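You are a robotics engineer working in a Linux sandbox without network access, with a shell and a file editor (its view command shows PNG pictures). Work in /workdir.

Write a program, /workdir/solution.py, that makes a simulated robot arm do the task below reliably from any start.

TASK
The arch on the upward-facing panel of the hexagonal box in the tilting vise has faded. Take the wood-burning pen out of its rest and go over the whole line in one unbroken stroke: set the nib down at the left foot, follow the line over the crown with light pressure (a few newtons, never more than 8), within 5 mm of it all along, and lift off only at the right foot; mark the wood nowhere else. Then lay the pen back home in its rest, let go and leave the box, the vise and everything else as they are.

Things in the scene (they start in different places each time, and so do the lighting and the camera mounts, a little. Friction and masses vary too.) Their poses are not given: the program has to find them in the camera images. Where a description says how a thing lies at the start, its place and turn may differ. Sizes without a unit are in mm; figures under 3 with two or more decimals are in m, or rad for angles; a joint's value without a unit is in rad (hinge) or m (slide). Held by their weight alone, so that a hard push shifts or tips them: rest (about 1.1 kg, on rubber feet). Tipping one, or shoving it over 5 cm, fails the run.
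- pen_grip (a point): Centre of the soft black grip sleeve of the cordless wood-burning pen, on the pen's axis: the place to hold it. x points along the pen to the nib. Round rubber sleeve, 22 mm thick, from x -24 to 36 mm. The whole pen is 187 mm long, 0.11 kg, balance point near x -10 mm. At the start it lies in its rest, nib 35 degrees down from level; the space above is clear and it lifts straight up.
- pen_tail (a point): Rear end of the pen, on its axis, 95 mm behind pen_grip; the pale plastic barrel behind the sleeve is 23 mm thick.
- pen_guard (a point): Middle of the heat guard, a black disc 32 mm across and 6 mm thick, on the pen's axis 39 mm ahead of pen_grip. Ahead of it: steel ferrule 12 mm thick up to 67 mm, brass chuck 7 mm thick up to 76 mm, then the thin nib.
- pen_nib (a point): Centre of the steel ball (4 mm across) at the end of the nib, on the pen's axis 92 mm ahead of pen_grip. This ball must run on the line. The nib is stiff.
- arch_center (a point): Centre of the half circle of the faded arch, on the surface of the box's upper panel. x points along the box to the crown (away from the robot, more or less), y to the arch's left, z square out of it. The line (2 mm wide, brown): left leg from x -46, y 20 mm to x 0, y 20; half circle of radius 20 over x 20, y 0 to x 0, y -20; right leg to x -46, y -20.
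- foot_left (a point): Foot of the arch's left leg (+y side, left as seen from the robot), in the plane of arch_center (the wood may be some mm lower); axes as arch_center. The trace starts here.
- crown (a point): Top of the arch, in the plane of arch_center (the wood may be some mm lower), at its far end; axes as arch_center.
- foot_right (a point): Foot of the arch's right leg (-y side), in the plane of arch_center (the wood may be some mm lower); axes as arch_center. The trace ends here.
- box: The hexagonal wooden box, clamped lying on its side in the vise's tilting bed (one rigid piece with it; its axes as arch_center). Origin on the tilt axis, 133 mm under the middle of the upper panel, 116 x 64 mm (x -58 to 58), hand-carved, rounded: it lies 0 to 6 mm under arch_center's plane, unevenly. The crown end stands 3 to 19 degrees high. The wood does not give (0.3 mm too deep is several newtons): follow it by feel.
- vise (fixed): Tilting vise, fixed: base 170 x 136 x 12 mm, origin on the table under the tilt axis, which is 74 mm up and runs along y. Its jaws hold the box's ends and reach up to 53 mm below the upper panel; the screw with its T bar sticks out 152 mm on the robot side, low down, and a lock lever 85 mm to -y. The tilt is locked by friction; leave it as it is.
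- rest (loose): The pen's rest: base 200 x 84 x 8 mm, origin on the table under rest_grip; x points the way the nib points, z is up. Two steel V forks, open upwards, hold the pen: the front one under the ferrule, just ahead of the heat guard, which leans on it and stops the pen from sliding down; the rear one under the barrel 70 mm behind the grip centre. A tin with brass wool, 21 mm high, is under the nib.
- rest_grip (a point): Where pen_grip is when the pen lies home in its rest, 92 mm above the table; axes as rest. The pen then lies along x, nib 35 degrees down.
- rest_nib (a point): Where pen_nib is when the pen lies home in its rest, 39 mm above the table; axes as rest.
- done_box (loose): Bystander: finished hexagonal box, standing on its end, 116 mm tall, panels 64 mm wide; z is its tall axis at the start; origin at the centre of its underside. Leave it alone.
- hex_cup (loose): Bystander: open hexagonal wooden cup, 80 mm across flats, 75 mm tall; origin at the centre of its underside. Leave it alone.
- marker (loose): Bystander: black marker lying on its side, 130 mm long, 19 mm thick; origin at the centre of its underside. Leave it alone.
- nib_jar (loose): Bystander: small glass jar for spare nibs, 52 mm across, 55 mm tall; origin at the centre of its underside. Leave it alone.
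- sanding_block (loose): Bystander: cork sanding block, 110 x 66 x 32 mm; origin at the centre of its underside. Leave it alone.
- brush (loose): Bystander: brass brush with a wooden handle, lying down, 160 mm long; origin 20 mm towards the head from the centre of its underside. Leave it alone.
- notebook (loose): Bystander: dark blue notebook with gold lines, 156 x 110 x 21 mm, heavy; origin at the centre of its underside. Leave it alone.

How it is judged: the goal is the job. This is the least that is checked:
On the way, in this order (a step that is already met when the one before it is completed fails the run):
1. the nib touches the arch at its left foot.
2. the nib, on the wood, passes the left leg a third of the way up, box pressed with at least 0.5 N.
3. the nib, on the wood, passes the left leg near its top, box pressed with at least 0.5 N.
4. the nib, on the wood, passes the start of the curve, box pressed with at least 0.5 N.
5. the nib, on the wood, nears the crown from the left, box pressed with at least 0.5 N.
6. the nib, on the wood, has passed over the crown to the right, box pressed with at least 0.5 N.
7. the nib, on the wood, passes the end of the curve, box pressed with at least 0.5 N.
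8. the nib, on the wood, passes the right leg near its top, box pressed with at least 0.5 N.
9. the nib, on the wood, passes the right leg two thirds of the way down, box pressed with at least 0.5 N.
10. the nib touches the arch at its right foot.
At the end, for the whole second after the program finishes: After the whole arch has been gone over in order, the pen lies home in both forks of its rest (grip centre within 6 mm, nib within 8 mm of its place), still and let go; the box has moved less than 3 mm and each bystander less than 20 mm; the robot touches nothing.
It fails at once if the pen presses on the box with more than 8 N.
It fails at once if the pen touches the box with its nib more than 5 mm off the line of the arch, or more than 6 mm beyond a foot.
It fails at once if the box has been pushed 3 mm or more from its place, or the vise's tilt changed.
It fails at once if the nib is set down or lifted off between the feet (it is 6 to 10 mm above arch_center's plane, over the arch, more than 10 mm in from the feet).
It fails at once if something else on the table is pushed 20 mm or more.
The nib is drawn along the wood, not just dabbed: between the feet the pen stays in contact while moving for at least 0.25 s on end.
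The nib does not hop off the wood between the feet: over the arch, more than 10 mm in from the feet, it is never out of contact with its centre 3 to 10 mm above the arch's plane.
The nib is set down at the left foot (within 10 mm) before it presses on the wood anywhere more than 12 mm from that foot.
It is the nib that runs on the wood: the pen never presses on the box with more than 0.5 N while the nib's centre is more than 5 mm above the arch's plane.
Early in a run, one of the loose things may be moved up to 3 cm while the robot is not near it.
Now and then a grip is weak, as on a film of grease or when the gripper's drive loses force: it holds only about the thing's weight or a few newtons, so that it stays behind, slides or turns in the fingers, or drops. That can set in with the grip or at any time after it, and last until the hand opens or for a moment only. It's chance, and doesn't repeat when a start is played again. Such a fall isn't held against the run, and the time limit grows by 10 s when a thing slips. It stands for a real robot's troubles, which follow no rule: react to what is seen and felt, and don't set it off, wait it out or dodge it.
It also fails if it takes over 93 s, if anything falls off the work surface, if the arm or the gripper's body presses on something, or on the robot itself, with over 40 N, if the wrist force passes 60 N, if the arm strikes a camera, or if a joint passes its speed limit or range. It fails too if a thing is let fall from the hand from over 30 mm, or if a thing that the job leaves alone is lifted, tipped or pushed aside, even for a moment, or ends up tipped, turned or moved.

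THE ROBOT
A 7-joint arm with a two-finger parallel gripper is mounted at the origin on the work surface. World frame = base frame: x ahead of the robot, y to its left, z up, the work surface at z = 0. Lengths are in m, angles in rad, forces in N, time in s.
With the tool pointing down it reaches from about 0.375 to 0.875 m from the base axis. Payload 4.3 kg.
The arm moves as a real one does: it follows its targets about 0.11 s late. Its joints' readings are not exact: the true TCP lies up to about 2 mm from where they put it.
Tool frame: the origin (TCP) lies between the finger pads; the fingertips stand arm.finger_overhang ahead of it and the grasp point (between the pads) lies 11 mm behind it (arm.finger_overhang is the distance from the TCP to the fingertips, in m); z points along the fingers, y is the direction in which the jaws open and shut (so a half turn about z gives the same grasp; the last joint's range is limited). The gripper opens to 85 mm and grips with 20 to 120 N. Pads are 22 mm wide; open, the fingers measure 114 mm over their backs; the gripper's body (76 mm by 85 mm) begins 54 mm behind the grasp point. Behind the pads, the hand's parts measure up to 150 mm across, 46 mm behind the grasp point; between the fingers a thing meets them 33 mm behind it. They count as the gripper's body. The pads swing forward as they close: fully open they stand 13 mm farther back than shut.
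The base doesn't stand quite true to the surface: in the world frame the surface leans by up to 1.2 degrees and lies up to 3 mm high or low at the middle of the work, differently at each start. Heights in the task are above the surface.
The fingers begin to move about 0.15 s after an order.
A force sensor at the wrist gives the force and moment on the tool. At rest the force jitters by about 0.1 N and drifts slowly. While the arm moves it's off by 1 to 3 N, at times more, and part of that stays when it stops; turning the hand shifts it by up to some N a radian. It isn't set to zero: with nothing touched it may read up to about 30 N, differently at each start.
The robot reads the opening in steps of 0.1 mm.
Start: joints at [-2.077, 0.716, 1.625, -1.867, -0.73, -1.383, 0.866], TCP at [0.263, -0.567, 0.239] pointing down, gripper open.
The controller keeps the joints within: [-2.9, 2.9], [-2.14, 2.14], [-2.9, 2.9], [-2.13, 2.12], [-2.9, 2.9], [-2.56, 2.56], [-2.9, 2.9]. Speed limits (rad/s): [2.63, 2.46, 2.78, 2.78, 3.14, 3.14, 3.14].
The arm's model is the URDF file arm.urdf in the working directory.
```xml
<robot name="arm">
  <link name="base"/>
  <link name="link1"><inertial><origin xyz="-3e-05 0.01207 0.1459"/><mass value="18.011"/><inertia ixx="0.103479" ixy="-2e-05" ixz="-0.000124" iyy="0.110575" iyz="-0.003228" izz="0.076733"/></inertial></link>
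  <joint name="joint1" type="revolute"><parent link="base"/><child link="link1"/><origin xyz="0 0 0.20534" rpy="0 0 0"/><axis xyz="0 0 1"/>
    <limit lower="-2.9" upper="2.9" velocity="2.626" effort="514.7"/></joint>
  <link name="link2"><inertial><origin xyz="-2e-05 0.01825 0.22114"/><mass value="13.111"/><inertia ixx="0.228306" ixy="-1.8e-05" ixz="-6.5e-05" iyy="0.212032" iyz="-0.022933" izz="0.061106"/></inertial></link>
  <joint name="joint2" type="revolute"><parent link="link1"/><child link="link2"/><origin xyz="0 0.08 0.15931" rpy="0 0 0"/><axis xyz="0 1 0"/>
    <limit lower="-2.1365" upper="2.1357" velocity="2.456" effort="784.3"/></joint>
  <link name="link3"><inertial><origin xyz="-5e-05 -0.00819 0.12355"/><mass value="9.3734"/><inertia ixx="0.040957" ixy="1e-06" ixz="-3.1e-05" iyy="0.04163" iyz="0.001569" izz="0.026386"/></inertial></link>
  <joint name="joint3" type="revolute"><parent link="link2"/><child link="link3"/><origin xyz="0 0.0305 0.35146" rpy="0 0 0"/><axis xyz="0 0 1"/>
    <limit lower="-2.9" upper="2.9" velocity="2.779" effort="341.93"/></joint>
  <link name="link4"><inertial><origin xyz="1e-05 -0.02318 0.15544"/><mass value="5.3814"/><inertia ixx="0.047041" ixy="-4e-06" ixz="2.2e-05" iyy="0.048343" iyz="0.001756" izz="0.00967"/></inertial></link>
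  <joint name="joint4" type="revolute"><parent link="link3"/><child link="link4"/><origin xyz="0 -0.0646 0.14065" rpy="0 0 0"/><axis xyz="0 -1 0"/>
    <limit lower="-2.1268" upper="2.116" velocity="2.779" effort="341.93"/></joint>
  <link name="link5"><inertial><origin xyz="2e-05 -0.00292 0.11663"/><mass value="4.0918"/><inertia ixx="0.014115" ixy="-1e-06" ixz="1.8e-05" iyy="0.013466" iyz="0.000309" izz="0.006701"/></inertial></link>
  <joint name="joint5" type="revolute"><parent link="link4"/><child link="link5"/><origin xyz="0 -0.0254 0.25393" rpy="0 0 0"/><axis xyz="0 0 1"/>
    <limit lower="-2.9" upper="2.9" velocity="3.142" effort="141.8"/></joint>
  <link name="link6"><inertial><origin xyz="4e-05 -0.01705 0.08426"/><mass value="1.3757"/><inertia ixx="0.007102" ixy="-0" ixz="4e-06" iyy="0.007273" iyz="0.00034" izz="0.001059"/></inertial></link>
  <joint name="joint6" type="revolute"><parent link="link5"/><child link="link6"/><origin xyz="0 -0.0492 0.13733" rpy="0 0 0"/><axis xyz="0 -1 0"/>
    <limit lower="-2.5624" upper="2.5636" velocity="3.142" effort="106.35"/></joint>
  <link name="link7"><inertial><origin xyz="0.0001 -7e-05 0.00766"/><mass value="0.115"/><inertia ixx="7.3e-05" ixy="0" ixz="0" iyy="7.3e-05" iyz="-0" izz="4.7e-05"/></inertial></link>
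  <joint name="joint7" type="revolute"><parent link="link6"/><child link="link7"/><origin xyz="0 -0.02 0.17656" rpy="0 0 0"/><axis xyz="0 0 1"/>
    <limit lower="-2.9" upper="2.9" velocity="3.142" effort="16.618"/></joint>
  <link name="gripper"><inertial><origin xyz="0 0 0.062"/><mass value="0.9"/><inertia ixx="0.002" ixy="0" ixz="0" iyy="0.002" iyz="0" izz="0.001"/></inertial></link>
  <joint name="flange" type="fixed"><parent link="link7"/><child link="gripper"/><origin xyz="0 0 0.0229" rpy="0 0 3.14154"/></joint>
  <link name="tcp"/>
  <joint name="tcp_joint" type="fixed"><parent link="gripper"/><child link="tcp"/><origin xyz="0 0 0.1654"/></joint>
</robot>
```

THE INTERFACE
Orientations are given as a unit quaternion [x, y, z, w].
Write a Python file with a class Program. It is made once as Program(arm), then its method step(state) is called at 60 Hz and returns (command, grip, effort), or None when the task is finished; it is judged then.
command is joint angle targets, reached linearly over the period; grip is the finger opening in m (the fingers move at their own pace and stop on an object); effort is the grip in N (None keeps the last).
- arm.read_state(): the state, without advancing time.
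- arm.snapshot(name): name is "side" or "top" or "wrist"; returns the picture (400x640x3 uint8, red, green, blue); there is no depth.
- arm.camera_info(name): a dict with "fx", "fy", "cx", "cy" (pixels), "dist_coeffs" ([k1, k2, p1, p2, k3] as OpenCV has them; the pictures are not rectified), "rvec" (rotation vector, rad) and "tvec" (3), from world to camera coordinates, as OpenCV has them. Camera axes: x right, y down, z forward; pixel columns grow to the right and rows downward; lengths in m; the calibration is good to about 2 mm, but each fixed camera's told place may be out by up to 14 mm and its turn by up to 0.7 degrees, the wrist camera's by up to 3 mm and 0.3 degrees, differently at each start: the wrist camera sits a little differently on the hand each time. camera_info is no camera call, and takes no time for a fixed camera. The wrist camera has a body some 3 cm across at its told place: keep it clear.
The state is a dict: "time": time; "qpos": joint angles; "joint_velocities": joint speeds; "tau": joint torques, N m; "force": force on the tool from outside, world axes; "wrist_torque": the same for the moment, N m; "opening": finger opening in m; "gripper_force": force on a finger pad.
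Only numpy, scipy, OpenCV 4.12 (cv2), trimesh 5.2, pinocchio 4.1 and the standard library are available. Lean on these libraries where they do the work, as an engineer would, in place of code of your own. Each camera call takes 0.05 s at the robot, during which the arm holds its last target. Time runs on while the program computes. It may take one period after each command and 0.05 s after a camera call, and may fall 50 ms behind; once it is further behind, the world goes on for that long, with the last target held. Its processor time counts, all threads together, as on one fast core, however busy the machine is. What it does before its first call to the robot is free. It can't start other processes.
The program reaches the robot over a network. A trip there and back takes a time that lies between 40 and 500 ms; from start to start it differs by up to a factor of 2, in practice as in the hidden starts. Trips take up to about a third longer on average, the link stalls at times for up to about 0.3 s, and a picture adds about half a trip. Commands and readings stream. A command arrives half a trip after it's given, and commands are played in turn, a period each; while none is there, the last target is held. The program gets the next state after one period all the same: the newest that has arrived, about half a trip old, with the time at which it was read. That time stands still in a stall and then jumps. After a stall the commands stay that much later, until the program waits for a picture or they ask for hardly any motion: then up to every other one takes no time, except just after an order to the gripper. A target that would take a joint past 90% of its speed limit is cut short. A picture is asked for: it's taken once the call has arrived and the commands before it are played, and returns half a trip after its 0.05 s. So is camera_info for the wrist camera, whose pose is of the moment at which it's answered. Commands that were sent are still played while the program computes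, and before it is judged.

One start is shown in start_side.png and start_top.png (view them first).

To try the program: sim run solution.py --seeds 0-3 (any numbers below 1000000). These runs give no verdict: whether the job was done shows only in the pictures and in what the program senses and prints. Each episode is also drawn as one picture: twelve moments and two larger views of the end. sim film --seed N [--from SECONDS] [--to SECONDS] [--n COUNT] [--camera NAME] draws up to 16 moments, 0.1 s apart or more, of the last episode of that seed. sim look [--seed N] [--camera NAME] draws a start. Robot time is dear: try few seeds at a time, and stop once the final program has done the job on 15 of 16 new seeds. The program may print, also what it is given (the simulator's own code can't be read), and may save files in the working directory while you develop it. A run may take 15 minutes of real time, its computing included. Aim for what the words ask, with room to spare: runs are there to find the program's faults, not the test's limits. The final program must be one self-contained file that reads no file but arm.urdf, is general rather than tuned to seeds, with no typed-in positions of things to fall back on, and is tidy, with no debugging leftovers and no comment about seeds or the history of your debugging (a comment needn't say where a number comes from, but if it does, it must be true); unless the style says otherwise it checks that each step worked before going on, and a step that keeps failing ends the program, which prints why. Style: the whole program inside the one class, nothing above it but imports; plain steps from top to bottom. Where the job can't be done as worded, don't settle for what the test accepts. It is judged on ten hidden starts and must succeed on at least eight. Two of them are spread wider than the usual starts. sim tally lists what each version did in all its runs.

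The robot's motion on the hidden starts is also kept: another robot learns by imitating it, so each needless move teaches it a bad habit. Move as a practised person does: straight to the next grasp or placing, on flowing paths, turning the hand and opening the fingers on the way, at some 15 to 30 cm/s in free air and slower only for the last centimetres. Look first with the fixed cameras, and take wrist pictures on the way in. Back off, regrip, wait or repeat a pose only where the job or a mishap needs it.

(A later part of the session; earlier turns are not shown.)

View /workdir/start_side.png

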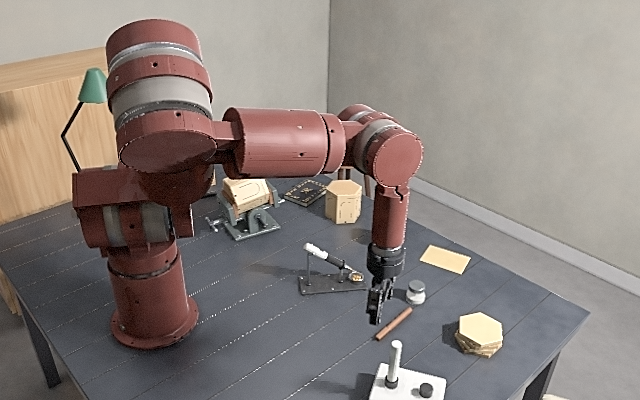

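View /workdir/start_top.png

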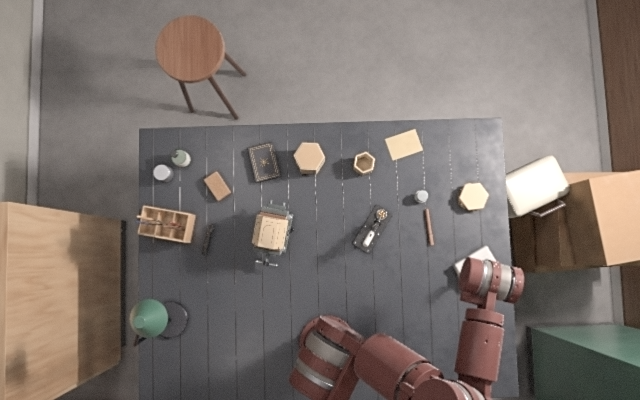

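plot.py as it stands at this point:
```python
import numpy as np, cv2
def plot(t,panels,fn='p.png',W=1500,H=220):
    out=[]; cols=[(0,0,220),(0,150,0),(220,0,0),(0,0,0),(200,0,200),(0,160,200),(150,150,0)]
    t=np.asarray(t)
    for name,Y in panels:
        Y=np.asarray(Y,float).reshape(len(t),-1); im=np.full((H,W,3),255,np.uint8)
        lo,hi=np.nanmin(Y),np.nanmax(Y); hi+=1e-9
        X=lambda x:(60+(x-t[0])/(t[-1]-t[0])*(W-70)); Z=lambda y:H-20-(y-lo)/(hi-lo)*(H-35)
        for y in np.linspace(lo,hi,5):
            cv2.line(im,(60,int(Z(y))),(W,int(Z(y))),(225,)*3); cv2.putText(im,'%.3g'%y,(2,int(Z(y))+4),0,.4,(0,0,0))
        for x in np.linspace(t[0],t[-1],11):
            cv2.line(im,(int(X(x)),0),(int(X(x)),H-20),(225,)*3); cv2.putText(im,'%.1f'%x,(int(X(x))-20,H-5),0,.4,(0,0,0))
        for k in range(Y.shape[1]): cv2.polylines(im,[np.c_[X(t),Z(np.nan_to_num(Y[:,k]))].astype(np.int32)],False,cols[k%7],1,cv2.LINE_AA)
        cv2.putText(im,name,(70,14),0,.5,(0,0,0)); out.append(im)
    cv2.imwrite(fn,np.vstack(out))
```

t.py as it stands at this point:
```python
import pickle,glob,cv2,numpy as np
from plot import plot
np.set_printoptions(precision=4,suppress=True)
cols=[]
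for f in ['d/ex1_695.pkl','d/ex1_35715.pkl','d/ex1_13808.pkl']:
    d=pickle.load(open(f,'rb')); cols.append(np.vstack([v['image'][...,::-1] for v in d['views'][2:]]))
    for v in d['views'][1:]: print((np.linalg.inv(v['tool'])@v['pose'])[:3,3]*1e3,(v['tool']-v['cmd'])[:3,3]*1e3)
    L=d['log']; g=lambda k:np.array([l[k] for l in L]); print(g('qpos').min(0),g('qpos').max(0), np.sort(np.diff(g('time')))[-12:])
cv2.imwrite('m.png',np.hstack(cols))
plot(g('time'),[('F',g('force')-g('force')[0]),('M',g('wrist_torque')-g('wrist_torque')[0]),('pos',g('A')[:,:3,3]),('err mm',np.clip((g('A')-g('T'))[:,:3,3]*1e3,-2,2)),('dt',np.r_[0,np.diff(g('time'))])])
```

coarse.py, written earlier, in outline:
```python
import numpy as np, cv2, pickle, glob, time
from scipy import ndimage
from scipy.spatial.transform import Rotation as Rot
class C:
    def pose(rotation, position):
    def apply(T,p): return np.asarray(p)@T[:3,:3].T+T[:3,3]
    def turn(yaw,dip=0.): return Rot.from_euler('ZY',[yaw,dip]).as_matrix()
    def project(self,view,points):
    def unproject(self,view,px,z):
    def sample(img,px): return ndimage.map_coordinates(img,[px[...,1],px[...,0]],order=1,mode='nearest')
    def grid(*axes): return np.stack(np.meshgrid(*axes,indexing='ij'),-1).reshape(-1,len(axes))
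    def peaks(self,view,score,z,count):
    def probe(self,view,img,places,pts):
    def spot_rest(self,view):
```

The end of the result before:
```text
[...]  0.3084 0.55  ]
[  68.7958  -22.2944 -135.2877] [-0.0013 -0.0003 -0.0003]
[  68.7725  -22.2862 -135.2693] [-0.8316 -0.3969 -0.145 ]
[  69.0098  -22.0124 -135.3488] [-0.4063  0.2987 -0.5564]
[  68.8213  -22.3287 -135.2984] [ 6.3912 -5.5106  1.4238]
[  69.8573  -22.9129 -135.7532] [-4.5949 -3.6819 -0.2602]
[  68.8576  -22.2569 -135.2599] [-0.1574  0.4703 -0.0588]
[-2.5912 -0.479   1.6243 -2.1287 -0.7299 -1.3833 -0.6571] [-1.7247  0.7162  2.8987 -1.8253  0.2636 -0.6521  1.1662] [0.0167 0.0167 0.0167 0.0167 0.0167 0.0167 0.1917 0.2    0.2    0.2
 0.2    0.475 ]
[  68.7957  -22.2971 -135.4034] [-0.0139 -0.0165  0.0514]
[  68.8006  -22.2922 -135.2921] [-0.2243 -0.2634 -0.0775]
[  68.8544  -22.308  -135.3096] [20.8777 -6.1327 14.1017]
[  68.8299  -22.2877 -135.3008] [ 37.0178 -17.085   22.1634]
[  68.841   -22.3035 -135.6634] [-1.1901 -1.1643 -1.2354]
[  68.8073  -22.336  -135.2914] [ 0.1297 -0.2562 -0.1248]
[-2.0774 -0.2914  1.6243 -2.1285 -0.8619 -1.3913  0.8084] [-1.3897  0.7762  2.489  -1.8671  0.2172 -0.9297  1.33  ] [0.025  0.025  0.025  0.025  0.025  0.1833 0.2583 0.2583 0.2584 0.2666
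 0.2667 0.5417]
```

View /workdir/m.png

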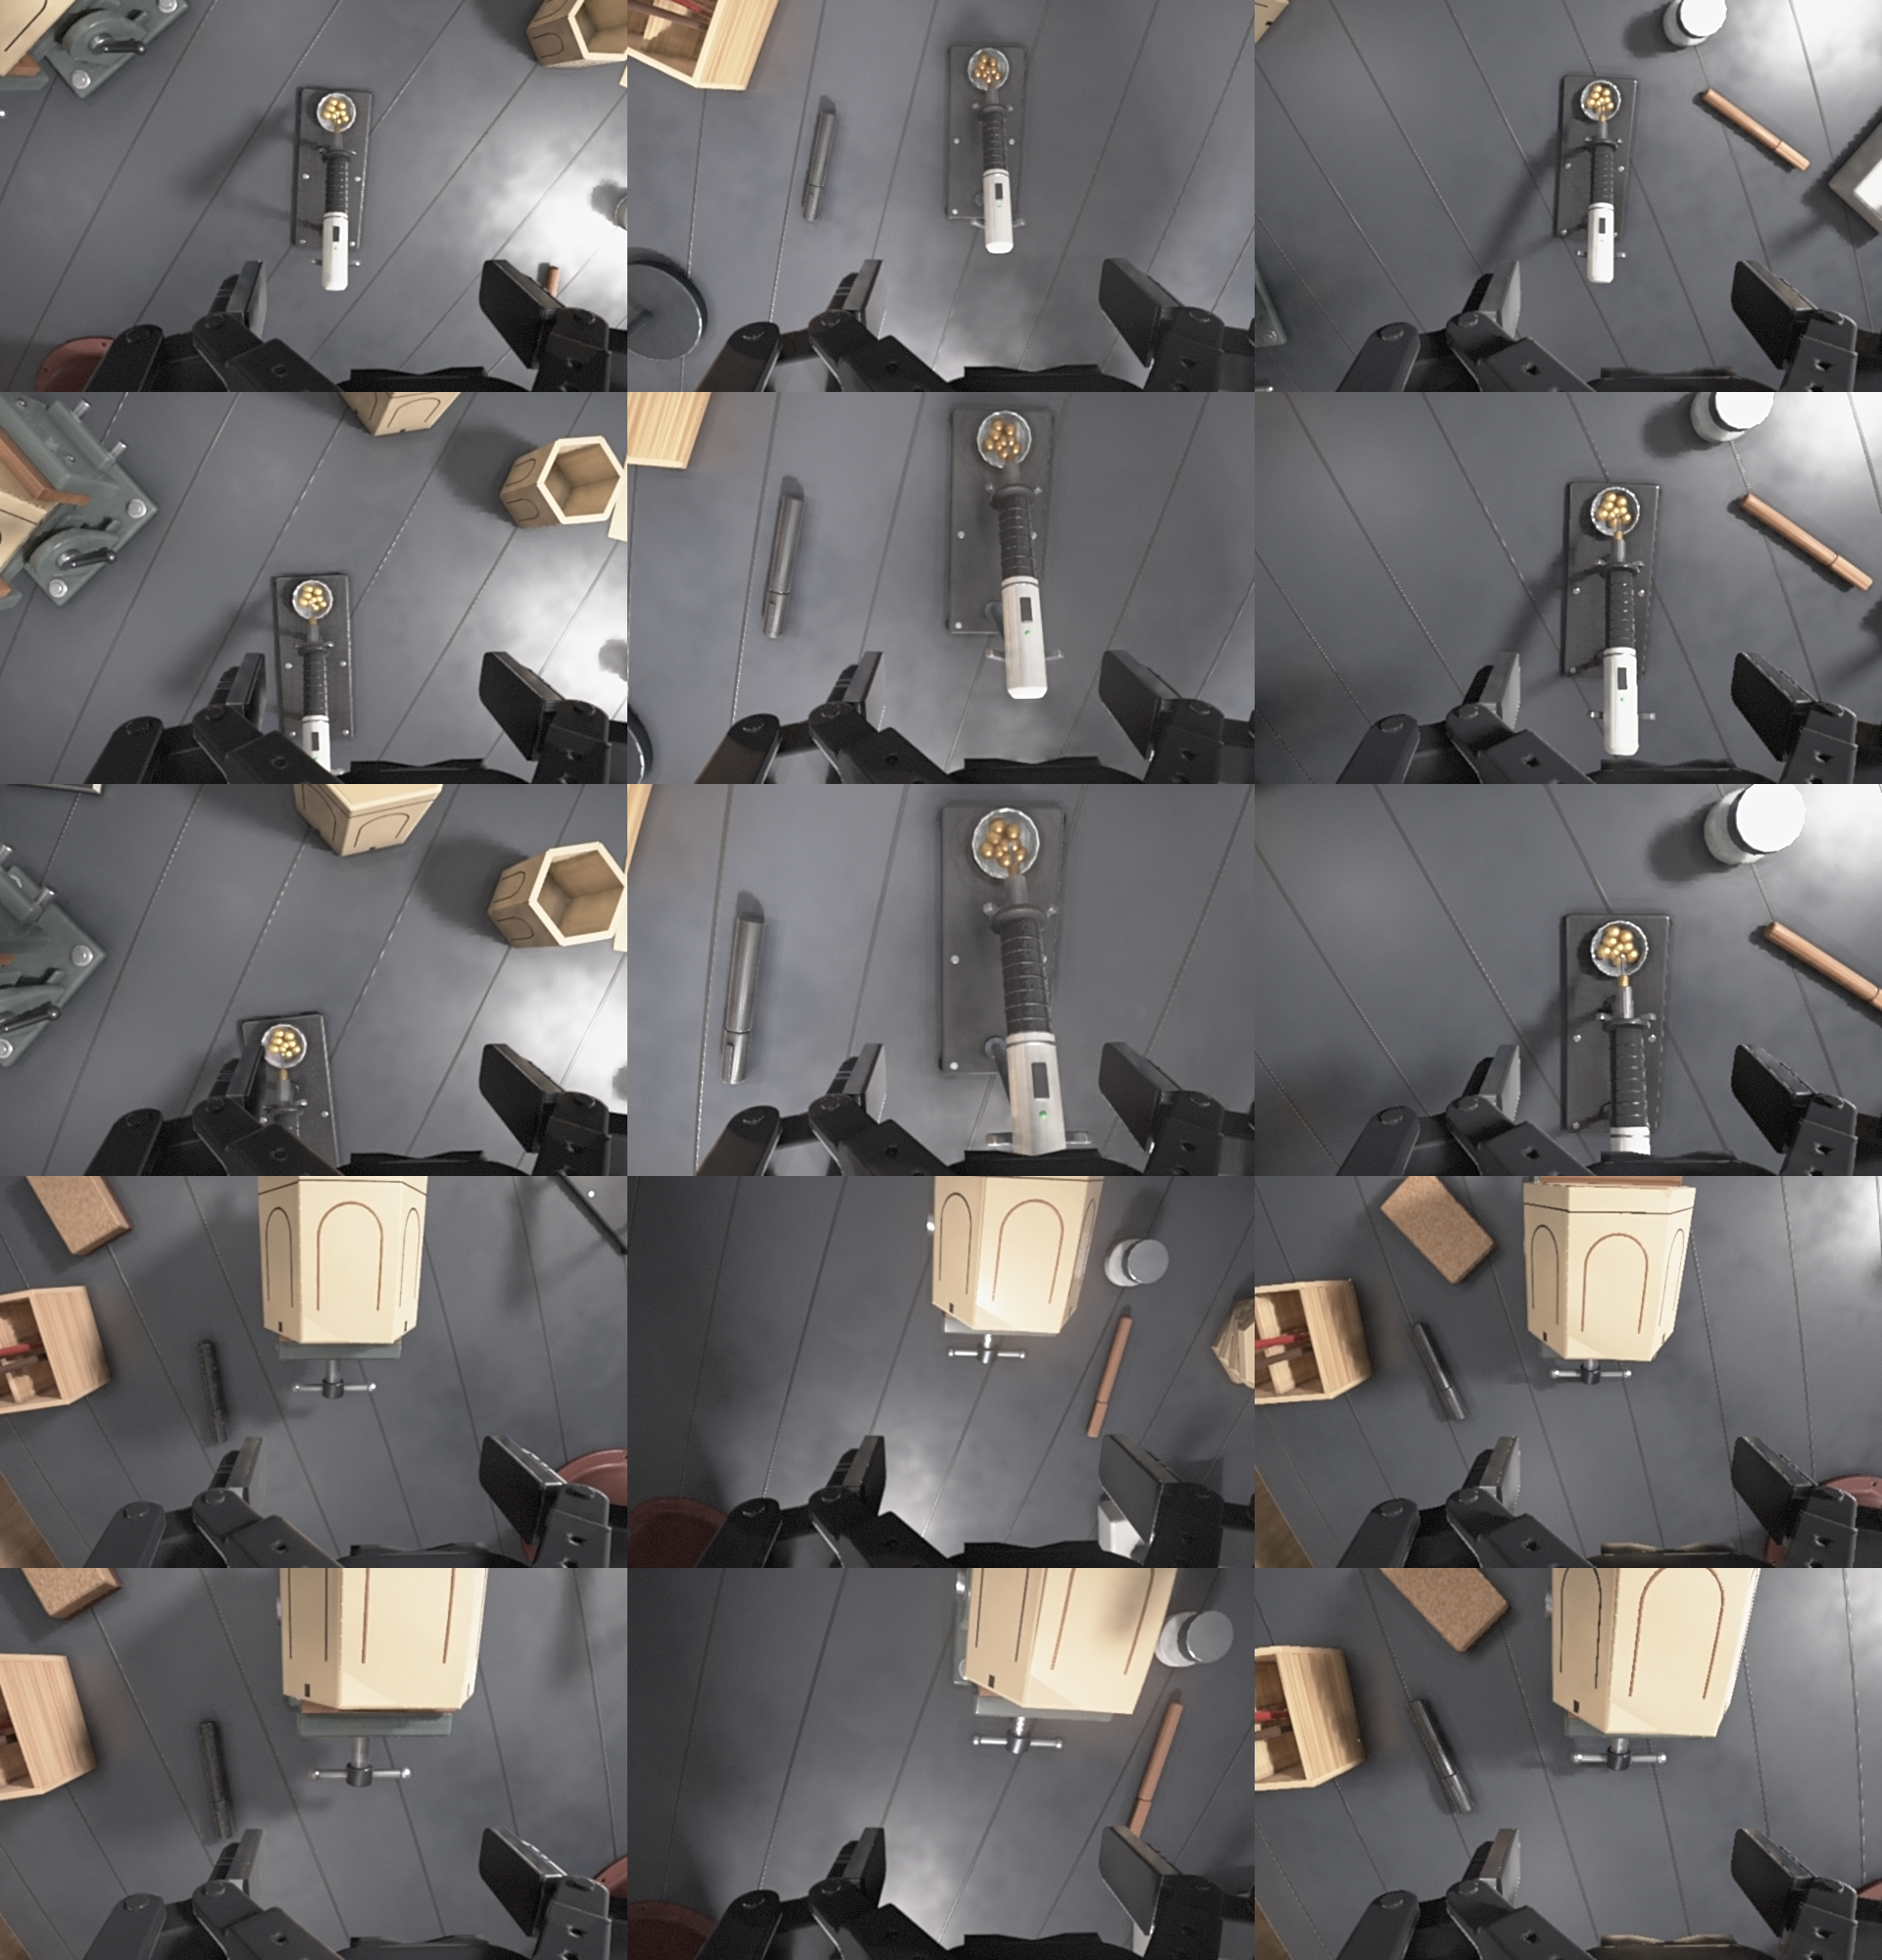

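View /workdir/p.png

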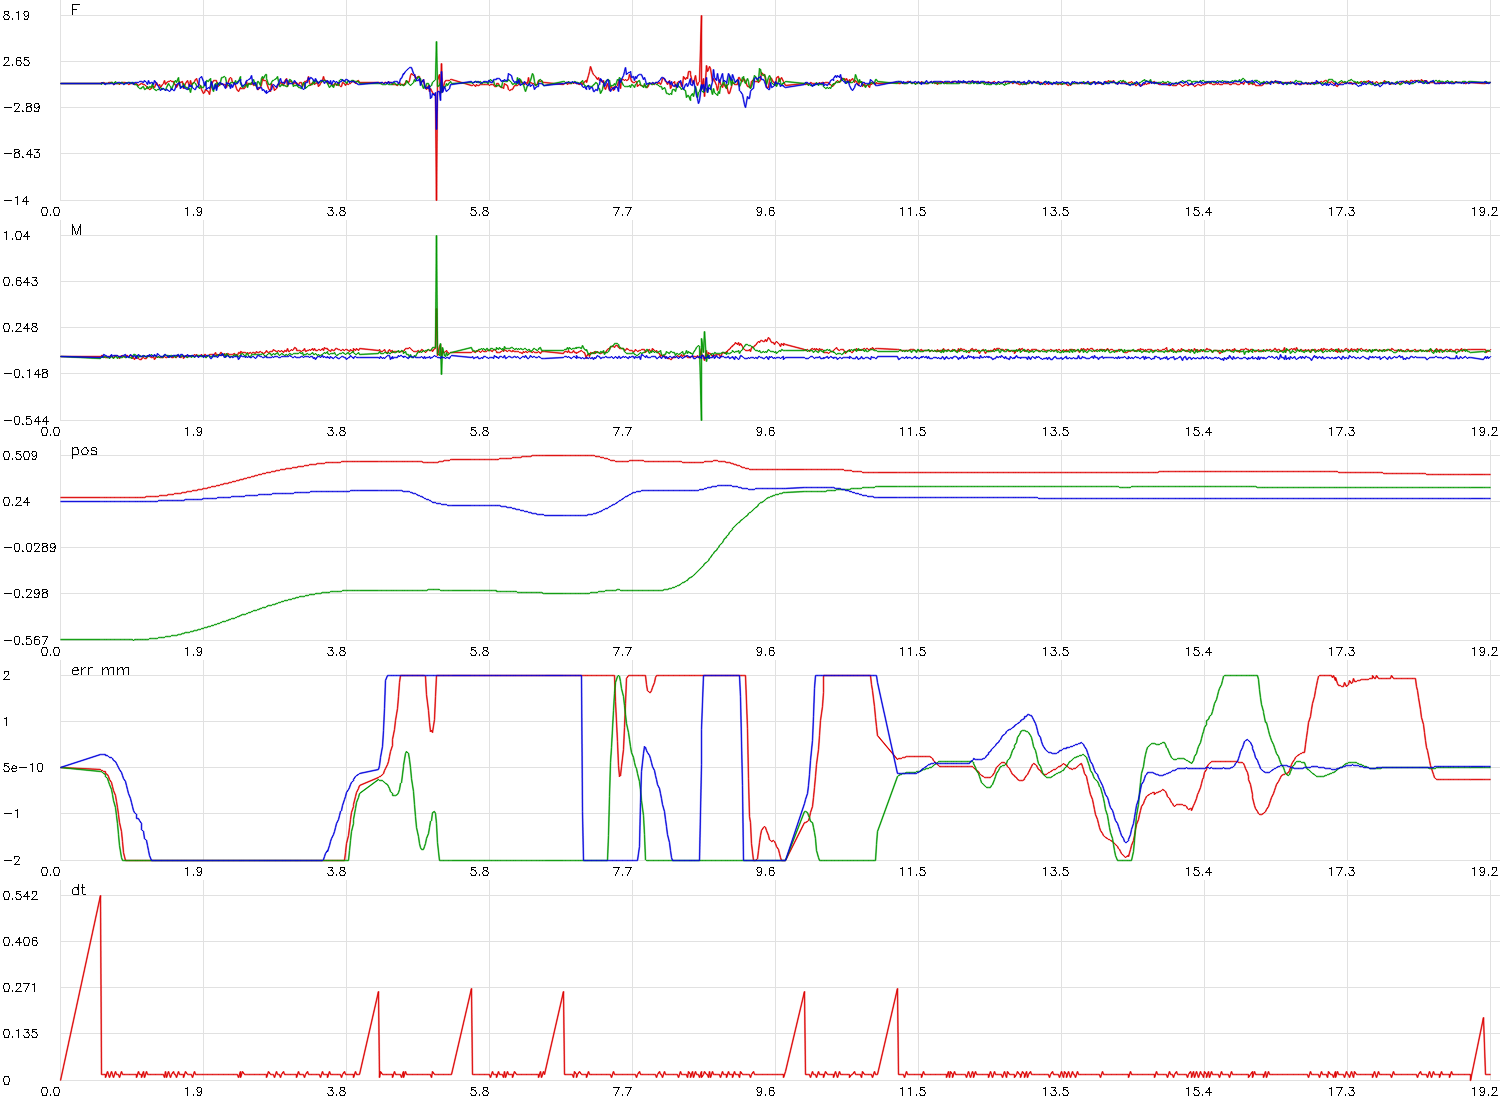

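```bash
cd /workdir; cat > t.py <<'E'
import pickle,glob,cv2,numpy as np
from plot import plot
np.set_printoptions(precision=4,suppress=True)
d=pickle.load(open('d/ex1_13808.pkl','rb')); L=[l for l in d['log'] if l['tag']]; g=lambda k:np.array([l[k] for l in L])
print(g('qpos')[0],g('qpos').min(0), g('force')[:60].std(0), g('force')[60:].std(0),g('wrist_torque').std(0),g('qpos')[-20:].std(0)*1e3,g('tau')[-20:].std(0))
P=[('q%d mrad'%(j+1),np.c_[g('cmd')[:,j],g('qpos')[:,j]]*1e3-g('cmd')[0,j]*1e3) for j in range(7)]
plot(g('time'),P,'p1.png',W=900,H=200)
plot(g('time'),[('tau',g('tau')[:,j]) for j in range(7)],'p2.png',W=900,H=200)
cv2.imwrite('p.png',np.hstack([cv2.imread('p1.png'),cv2.imread('p2.png')]))
E
python t.py
cat > kin.py <<'E'
import pinocchio as pin, numpy as np
from coarse import C
c=C(); np.set_printoptions(precision=2,suppress=True,linewidth=160)
m=pin.buildModelFromUrdf('arm.urdf'); d=m.createData(); fid=m.getFrameId('tcp')
q0=np.array([-2.077, 0.716, 1.625, -1.867, -0.73, -1.383, 0.866])
def fk(q): pin.framesForwardKinematics(m,d,q); return d.oMf[fid].homogeneous.copy()
def jac(q): return pin.computeFrameJacobian(m,d,q,fid,pin.LOCAL_WORLD_ALIGNED)
def ik(T,q):
    for _ in range(200):
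        A=fk(q); e=np.r_[T[:3,3]-A[:3,3],pin.log3(T[:3,:3]@A[:3,:3].T)]
        if np.abs(e).max()<1e-7:break
        dq=np.linalg.pinv(jac(q))@e; q=q+dq*min(1,.05/np.abs(dq).max())
    return q
if __name__=='__main__':
  for T in (fk(q0),c.pose(np.diag([1.,-1,-1]),[.45,0,.08])):
    q=ik(T,q0); n=np.array([0,0,-1.,0,0,0,0])
    for i in range(200):
        v=np.linalg.svd(jac(q))[2][-1]; n=v*np.sign(v@n)
        if i%10==0: fk(q); print(q,d.oMi[4].translation)
        q=ik(T,q+.05*n)
    print()
E
python kin.py
```

View /workdir/p.png

```text
[-1.4144 -0.2658  2.4774 -1.9897  0.1979 -0.9529  1.2433] [-1.4452 -0.2914  2.4724 -2.0304  0.1856 -0.9529  1.2145] [0.0759 0.0741 0.0998] [0.1433 0.1399 0.1306] [0.0082 0.0074 0.0081] [0.0008 0.0017 0.0011 0.0012 0.0006 0.0008 0.0013] [1.861  3.1    0.2175 0.9892 0.0596 0.0091 0.0015]
[-2.08  0.72  1.62 -1.87 -0.73 -1.38  0.87] [-0.08 -0.38  0.69]
[-1.93  0.55  1.3  -1.81 -0.57 -1.22  0.68] [-0.02 -0.32  0.75]
[-1.7   0.49  0.94 -1.73 -0.43 -1.14  0.5 ] [ 0.04 -0.28  0.78]
[-1.45  0.49  0.58 -1.63 -0.29 -1.11  0.34] [ 0.09 -0.25  0.78]
[-1.2   0.53  0.23 -1.52 -0.13 -1.11  0.18] [ 0.14 -0.23  0.78]
[-0.99  0.62 -0.11 -1.4   0.07 -1.13  0.02] [ 0.19 -0.21  0.77]
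[-0.82  0.74 -0.44 -1.3   0.32 -1.17 -0.15] [ 0.25 -0.19  0.75]
[-0.71  0.88 -0.75 -1.22  0.59 -1.26 -0.32] [ 0.31 -0.18  0.71]
[-0.66  1.05 -1.06 -1.16  0.88 -1.38 -0.47] [ 0.36 -0.18  0.66]
[-0.66  1.22 -1.36 -1.12  1.17 -1.54 -0.61] [ 0.41 -0.19  0.59]
[-0.71  1.39 -1.67 -1.12  1.45 -1.73 -0.71] [ 0.44 -0.22  0.52]
[-0.79  1.54 -1.97 -1.14  1.72 -1.95 -0.77] [ 0.44 -0.25  0.44]
[-0.91  1.67 -2.28 -1.18  1.99 -2.17 -0.78] [ 0.42 -0.3   0.36]
[-1.04  1.76 -2.58 -1.25  2.27 -2.39 -0.74] [ 0.39 -0.34  0.31]
[-1.18  1.81 -2.85 -1.33  2.58 -2.58 -0.6 ] [ 0.34 -0.38  0.27]
[-1.29  1.83 -3.05 -1.42  2.92 -2.72 -0.38] [ 0.3  -0.41  0.24]
[-1.38  1.83 -3.19 -1.51  3.28 -2.82 -0.1 ] [ 0.26 -0.43  0.23]
[-1.44  1.83 -3.27 -1.6   3.64 -2.88  0.21] [ 0.23 -0.45  0.23]
[-1.51  1.83 -3.32 -1.68  4.01 -2.91  0.53] [ 0.2  -0.46  0.23]
[-1.58  1.82 -3.38 -1.74  4.38 -2.9   0.84] [ 0.17 -0.47  0.23]

[-1.08  0.78  1.7  -2.53 -0.96 -1.01  1.32] [ 0.29 -0.29  0.67]
[-0.94  0.58  1.4  -2.49 -0.9  -0.76  1.16] [ 0.27 -0.2   0.74]
[-0.72  0.48  1.06 -2.43 -0.78 -0.61  0.97] [ 0.26 -0.12  0.78]
[-0.48  0.45  0.74 -2.35 -0.61 -0.53  0.75] [ 0.25 -0.06  0.79]
[-0.24  0.46  0.44 -2.26 -0.41 -0.5   0.52] [ 0.25 -0.01  0.79]
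[-0.03  0.5   0.17 -2.15 -0.17 -0.5   0.28] [0.25 0.04 0.79]
[ 0.17  0.57 -0.08 -2.05  0.09 -0.53  0.02] [0.25 0.09 0.78]
[ 0.34  0.66 -0.33 -1.95  0.36 -0.59 -0.23] [0.25 0.14 0.77]
[ 0.48  0.78 -0.57 -1.87  0.64 -0.69 -0.47] [0.26 0.2  0.74]
[ 0.59  0.94 -0.82 -1.8   0.92 -0.83 -0.7 ] [0.27 0.26 0.69]
[ 0.65  1.14 -1.07 -1.75  1.17 -1.04 -0.88] [0.29 0.32 0.62]
[ 0.67  1.36 -1.32 -1.73  1.4  -1.3  -1.01] [0.31 0.36 0.53]
[ 0.63  1.6  -1.58 -1.73  1.6  -1.58 -1.1 ] [0.33 0.38 0.42]
[ 0.53  1.82 -1.84 -1.75  1.78 -1.87 -1.15] [0.36 0.36 0.3 ]
[ 0.39  2.   -2.12 -1.79  1.95 -2.16 -1.16] [0.38 0.31 0.21]
[ 0.2   2.14 -2.42 -1.85  2.13 -2.43 -1.13] [0.4  0.24 0.14]
[-0.01  2.22 -2.71 -1.92  2.33 -2.66 -1.03] [0.41 0.17 0.09]
[-0.17  2.25 -2.95 -2.    2.6  -2.85 -0.81] [0.42 0.1  0.07]
[-0.26  2.25 -3.1  -2.08  2.93 -2.97 -0.5 ] [0.42 0.07 0.06]
[-0.31  2.25 -3.16 -2.16  3.27 -3.05 -0.17] [0.42 0.05 0.06]
```

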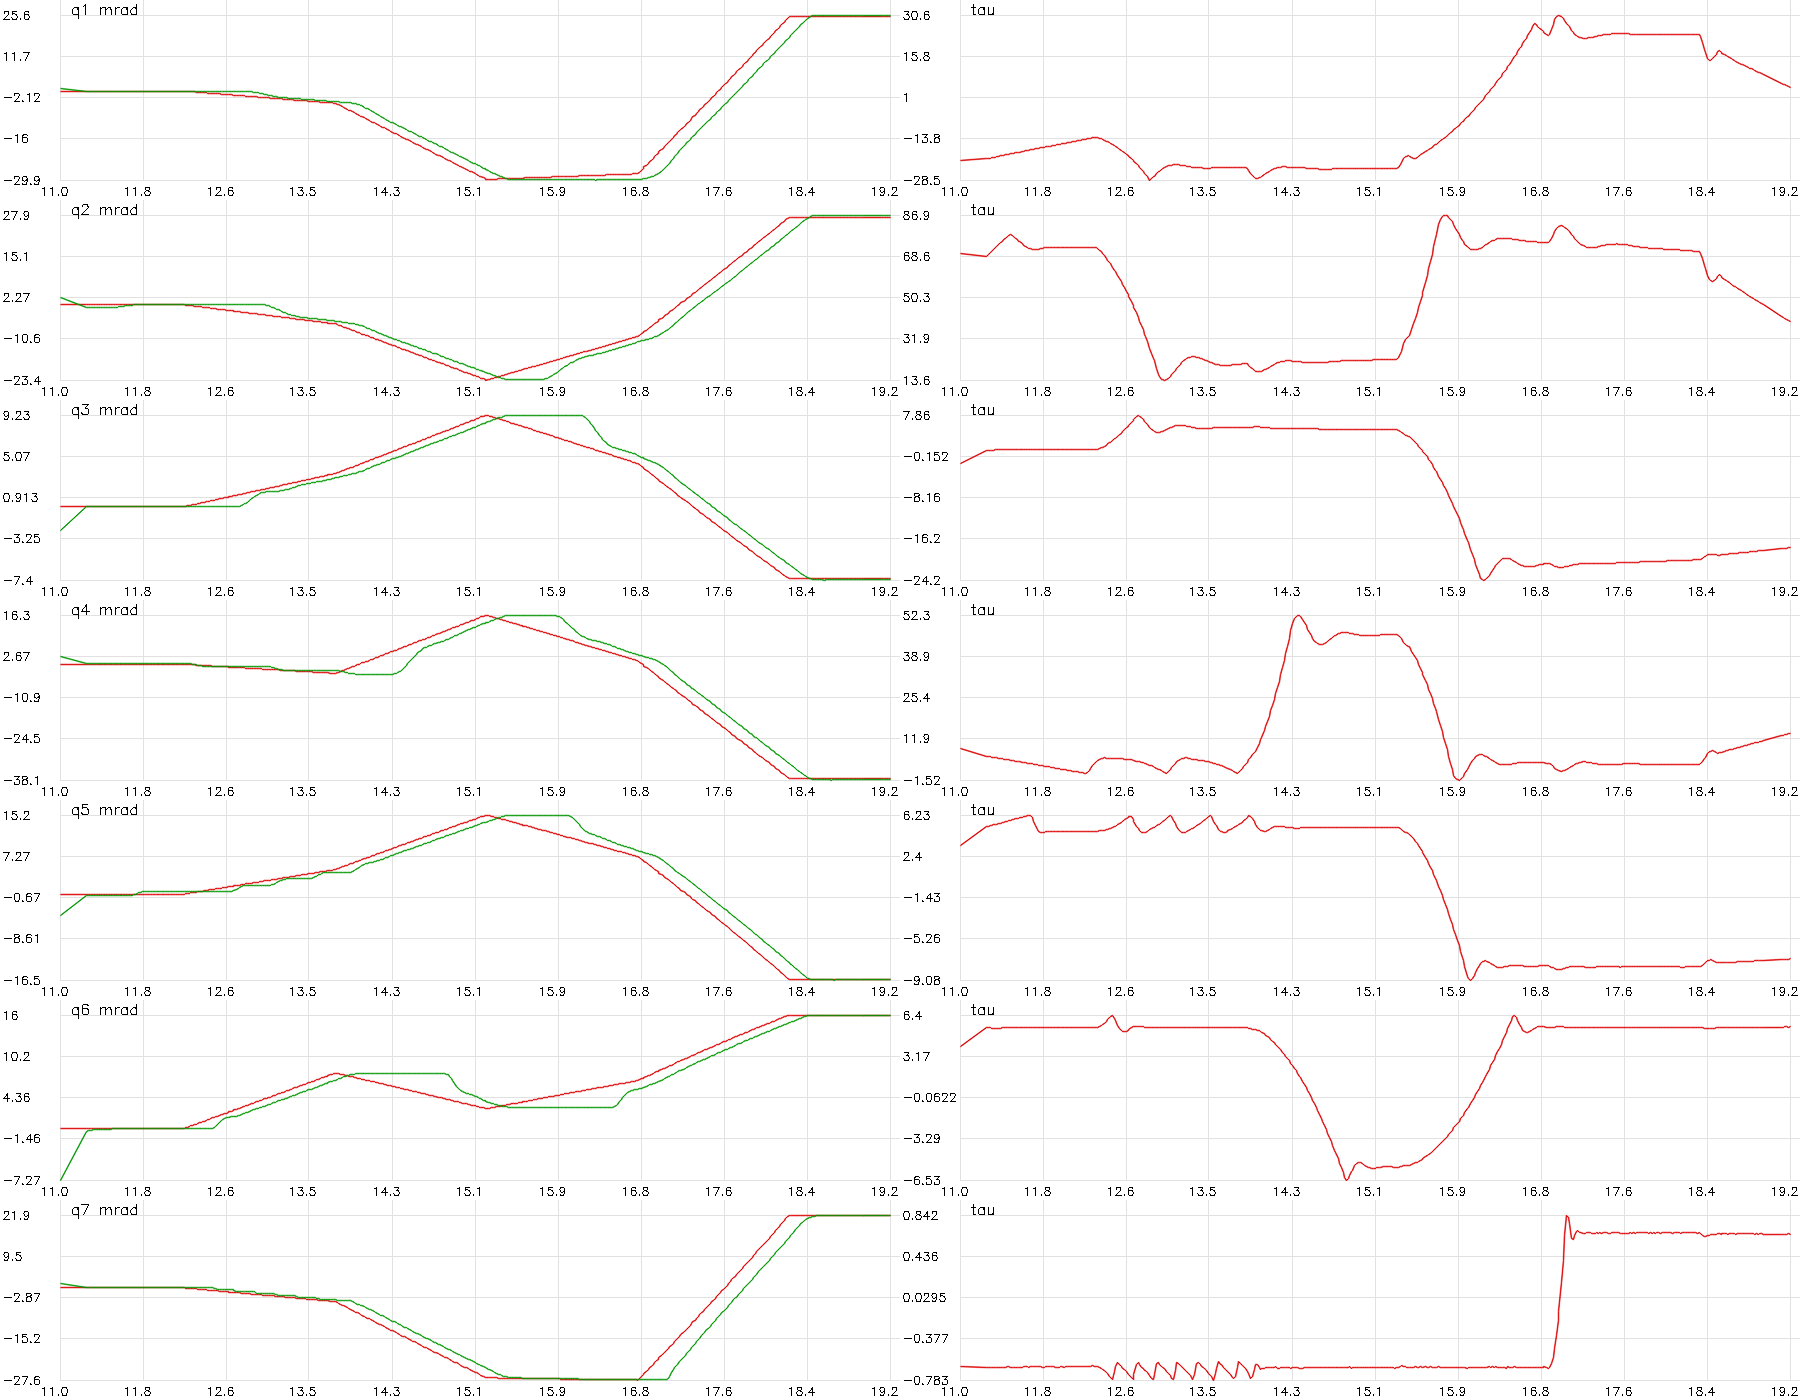

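```bash
cd /workdir; cat > t.py <<'E'
import pickle,glob,cv2,numpy as np
V=[pickle.load(open(f,'rb'))['views'] for f in ['d/ex1_695.pkl','d/ex1_35715.pkl','d/ex1_13808.pkl']]
z=lambda im,k:cv2.resize(im[...,::-1],None,fx=k,fy=k,interpolation=cv2.INTER_CUBIC)
a=np.hstack([z(V[1][4]['image'][:,290:490],3),z(V[1][3]['image'][:,290:490],3),z(V[2][3]['image'][:,270:470],3)])
cv2.imwrite('m.png',a)
g=lambda x:(255*(x/255.)**.6).astype(np.uint8)
cv2.imwrite('m2.png',np.vstack([g(z(v[k]['image'][250:380,200:600],4)) for v,k in zip(V,(1,2,5))]))
E
python t.py
```

View /workdir/m.png

View /workdir/m2.png

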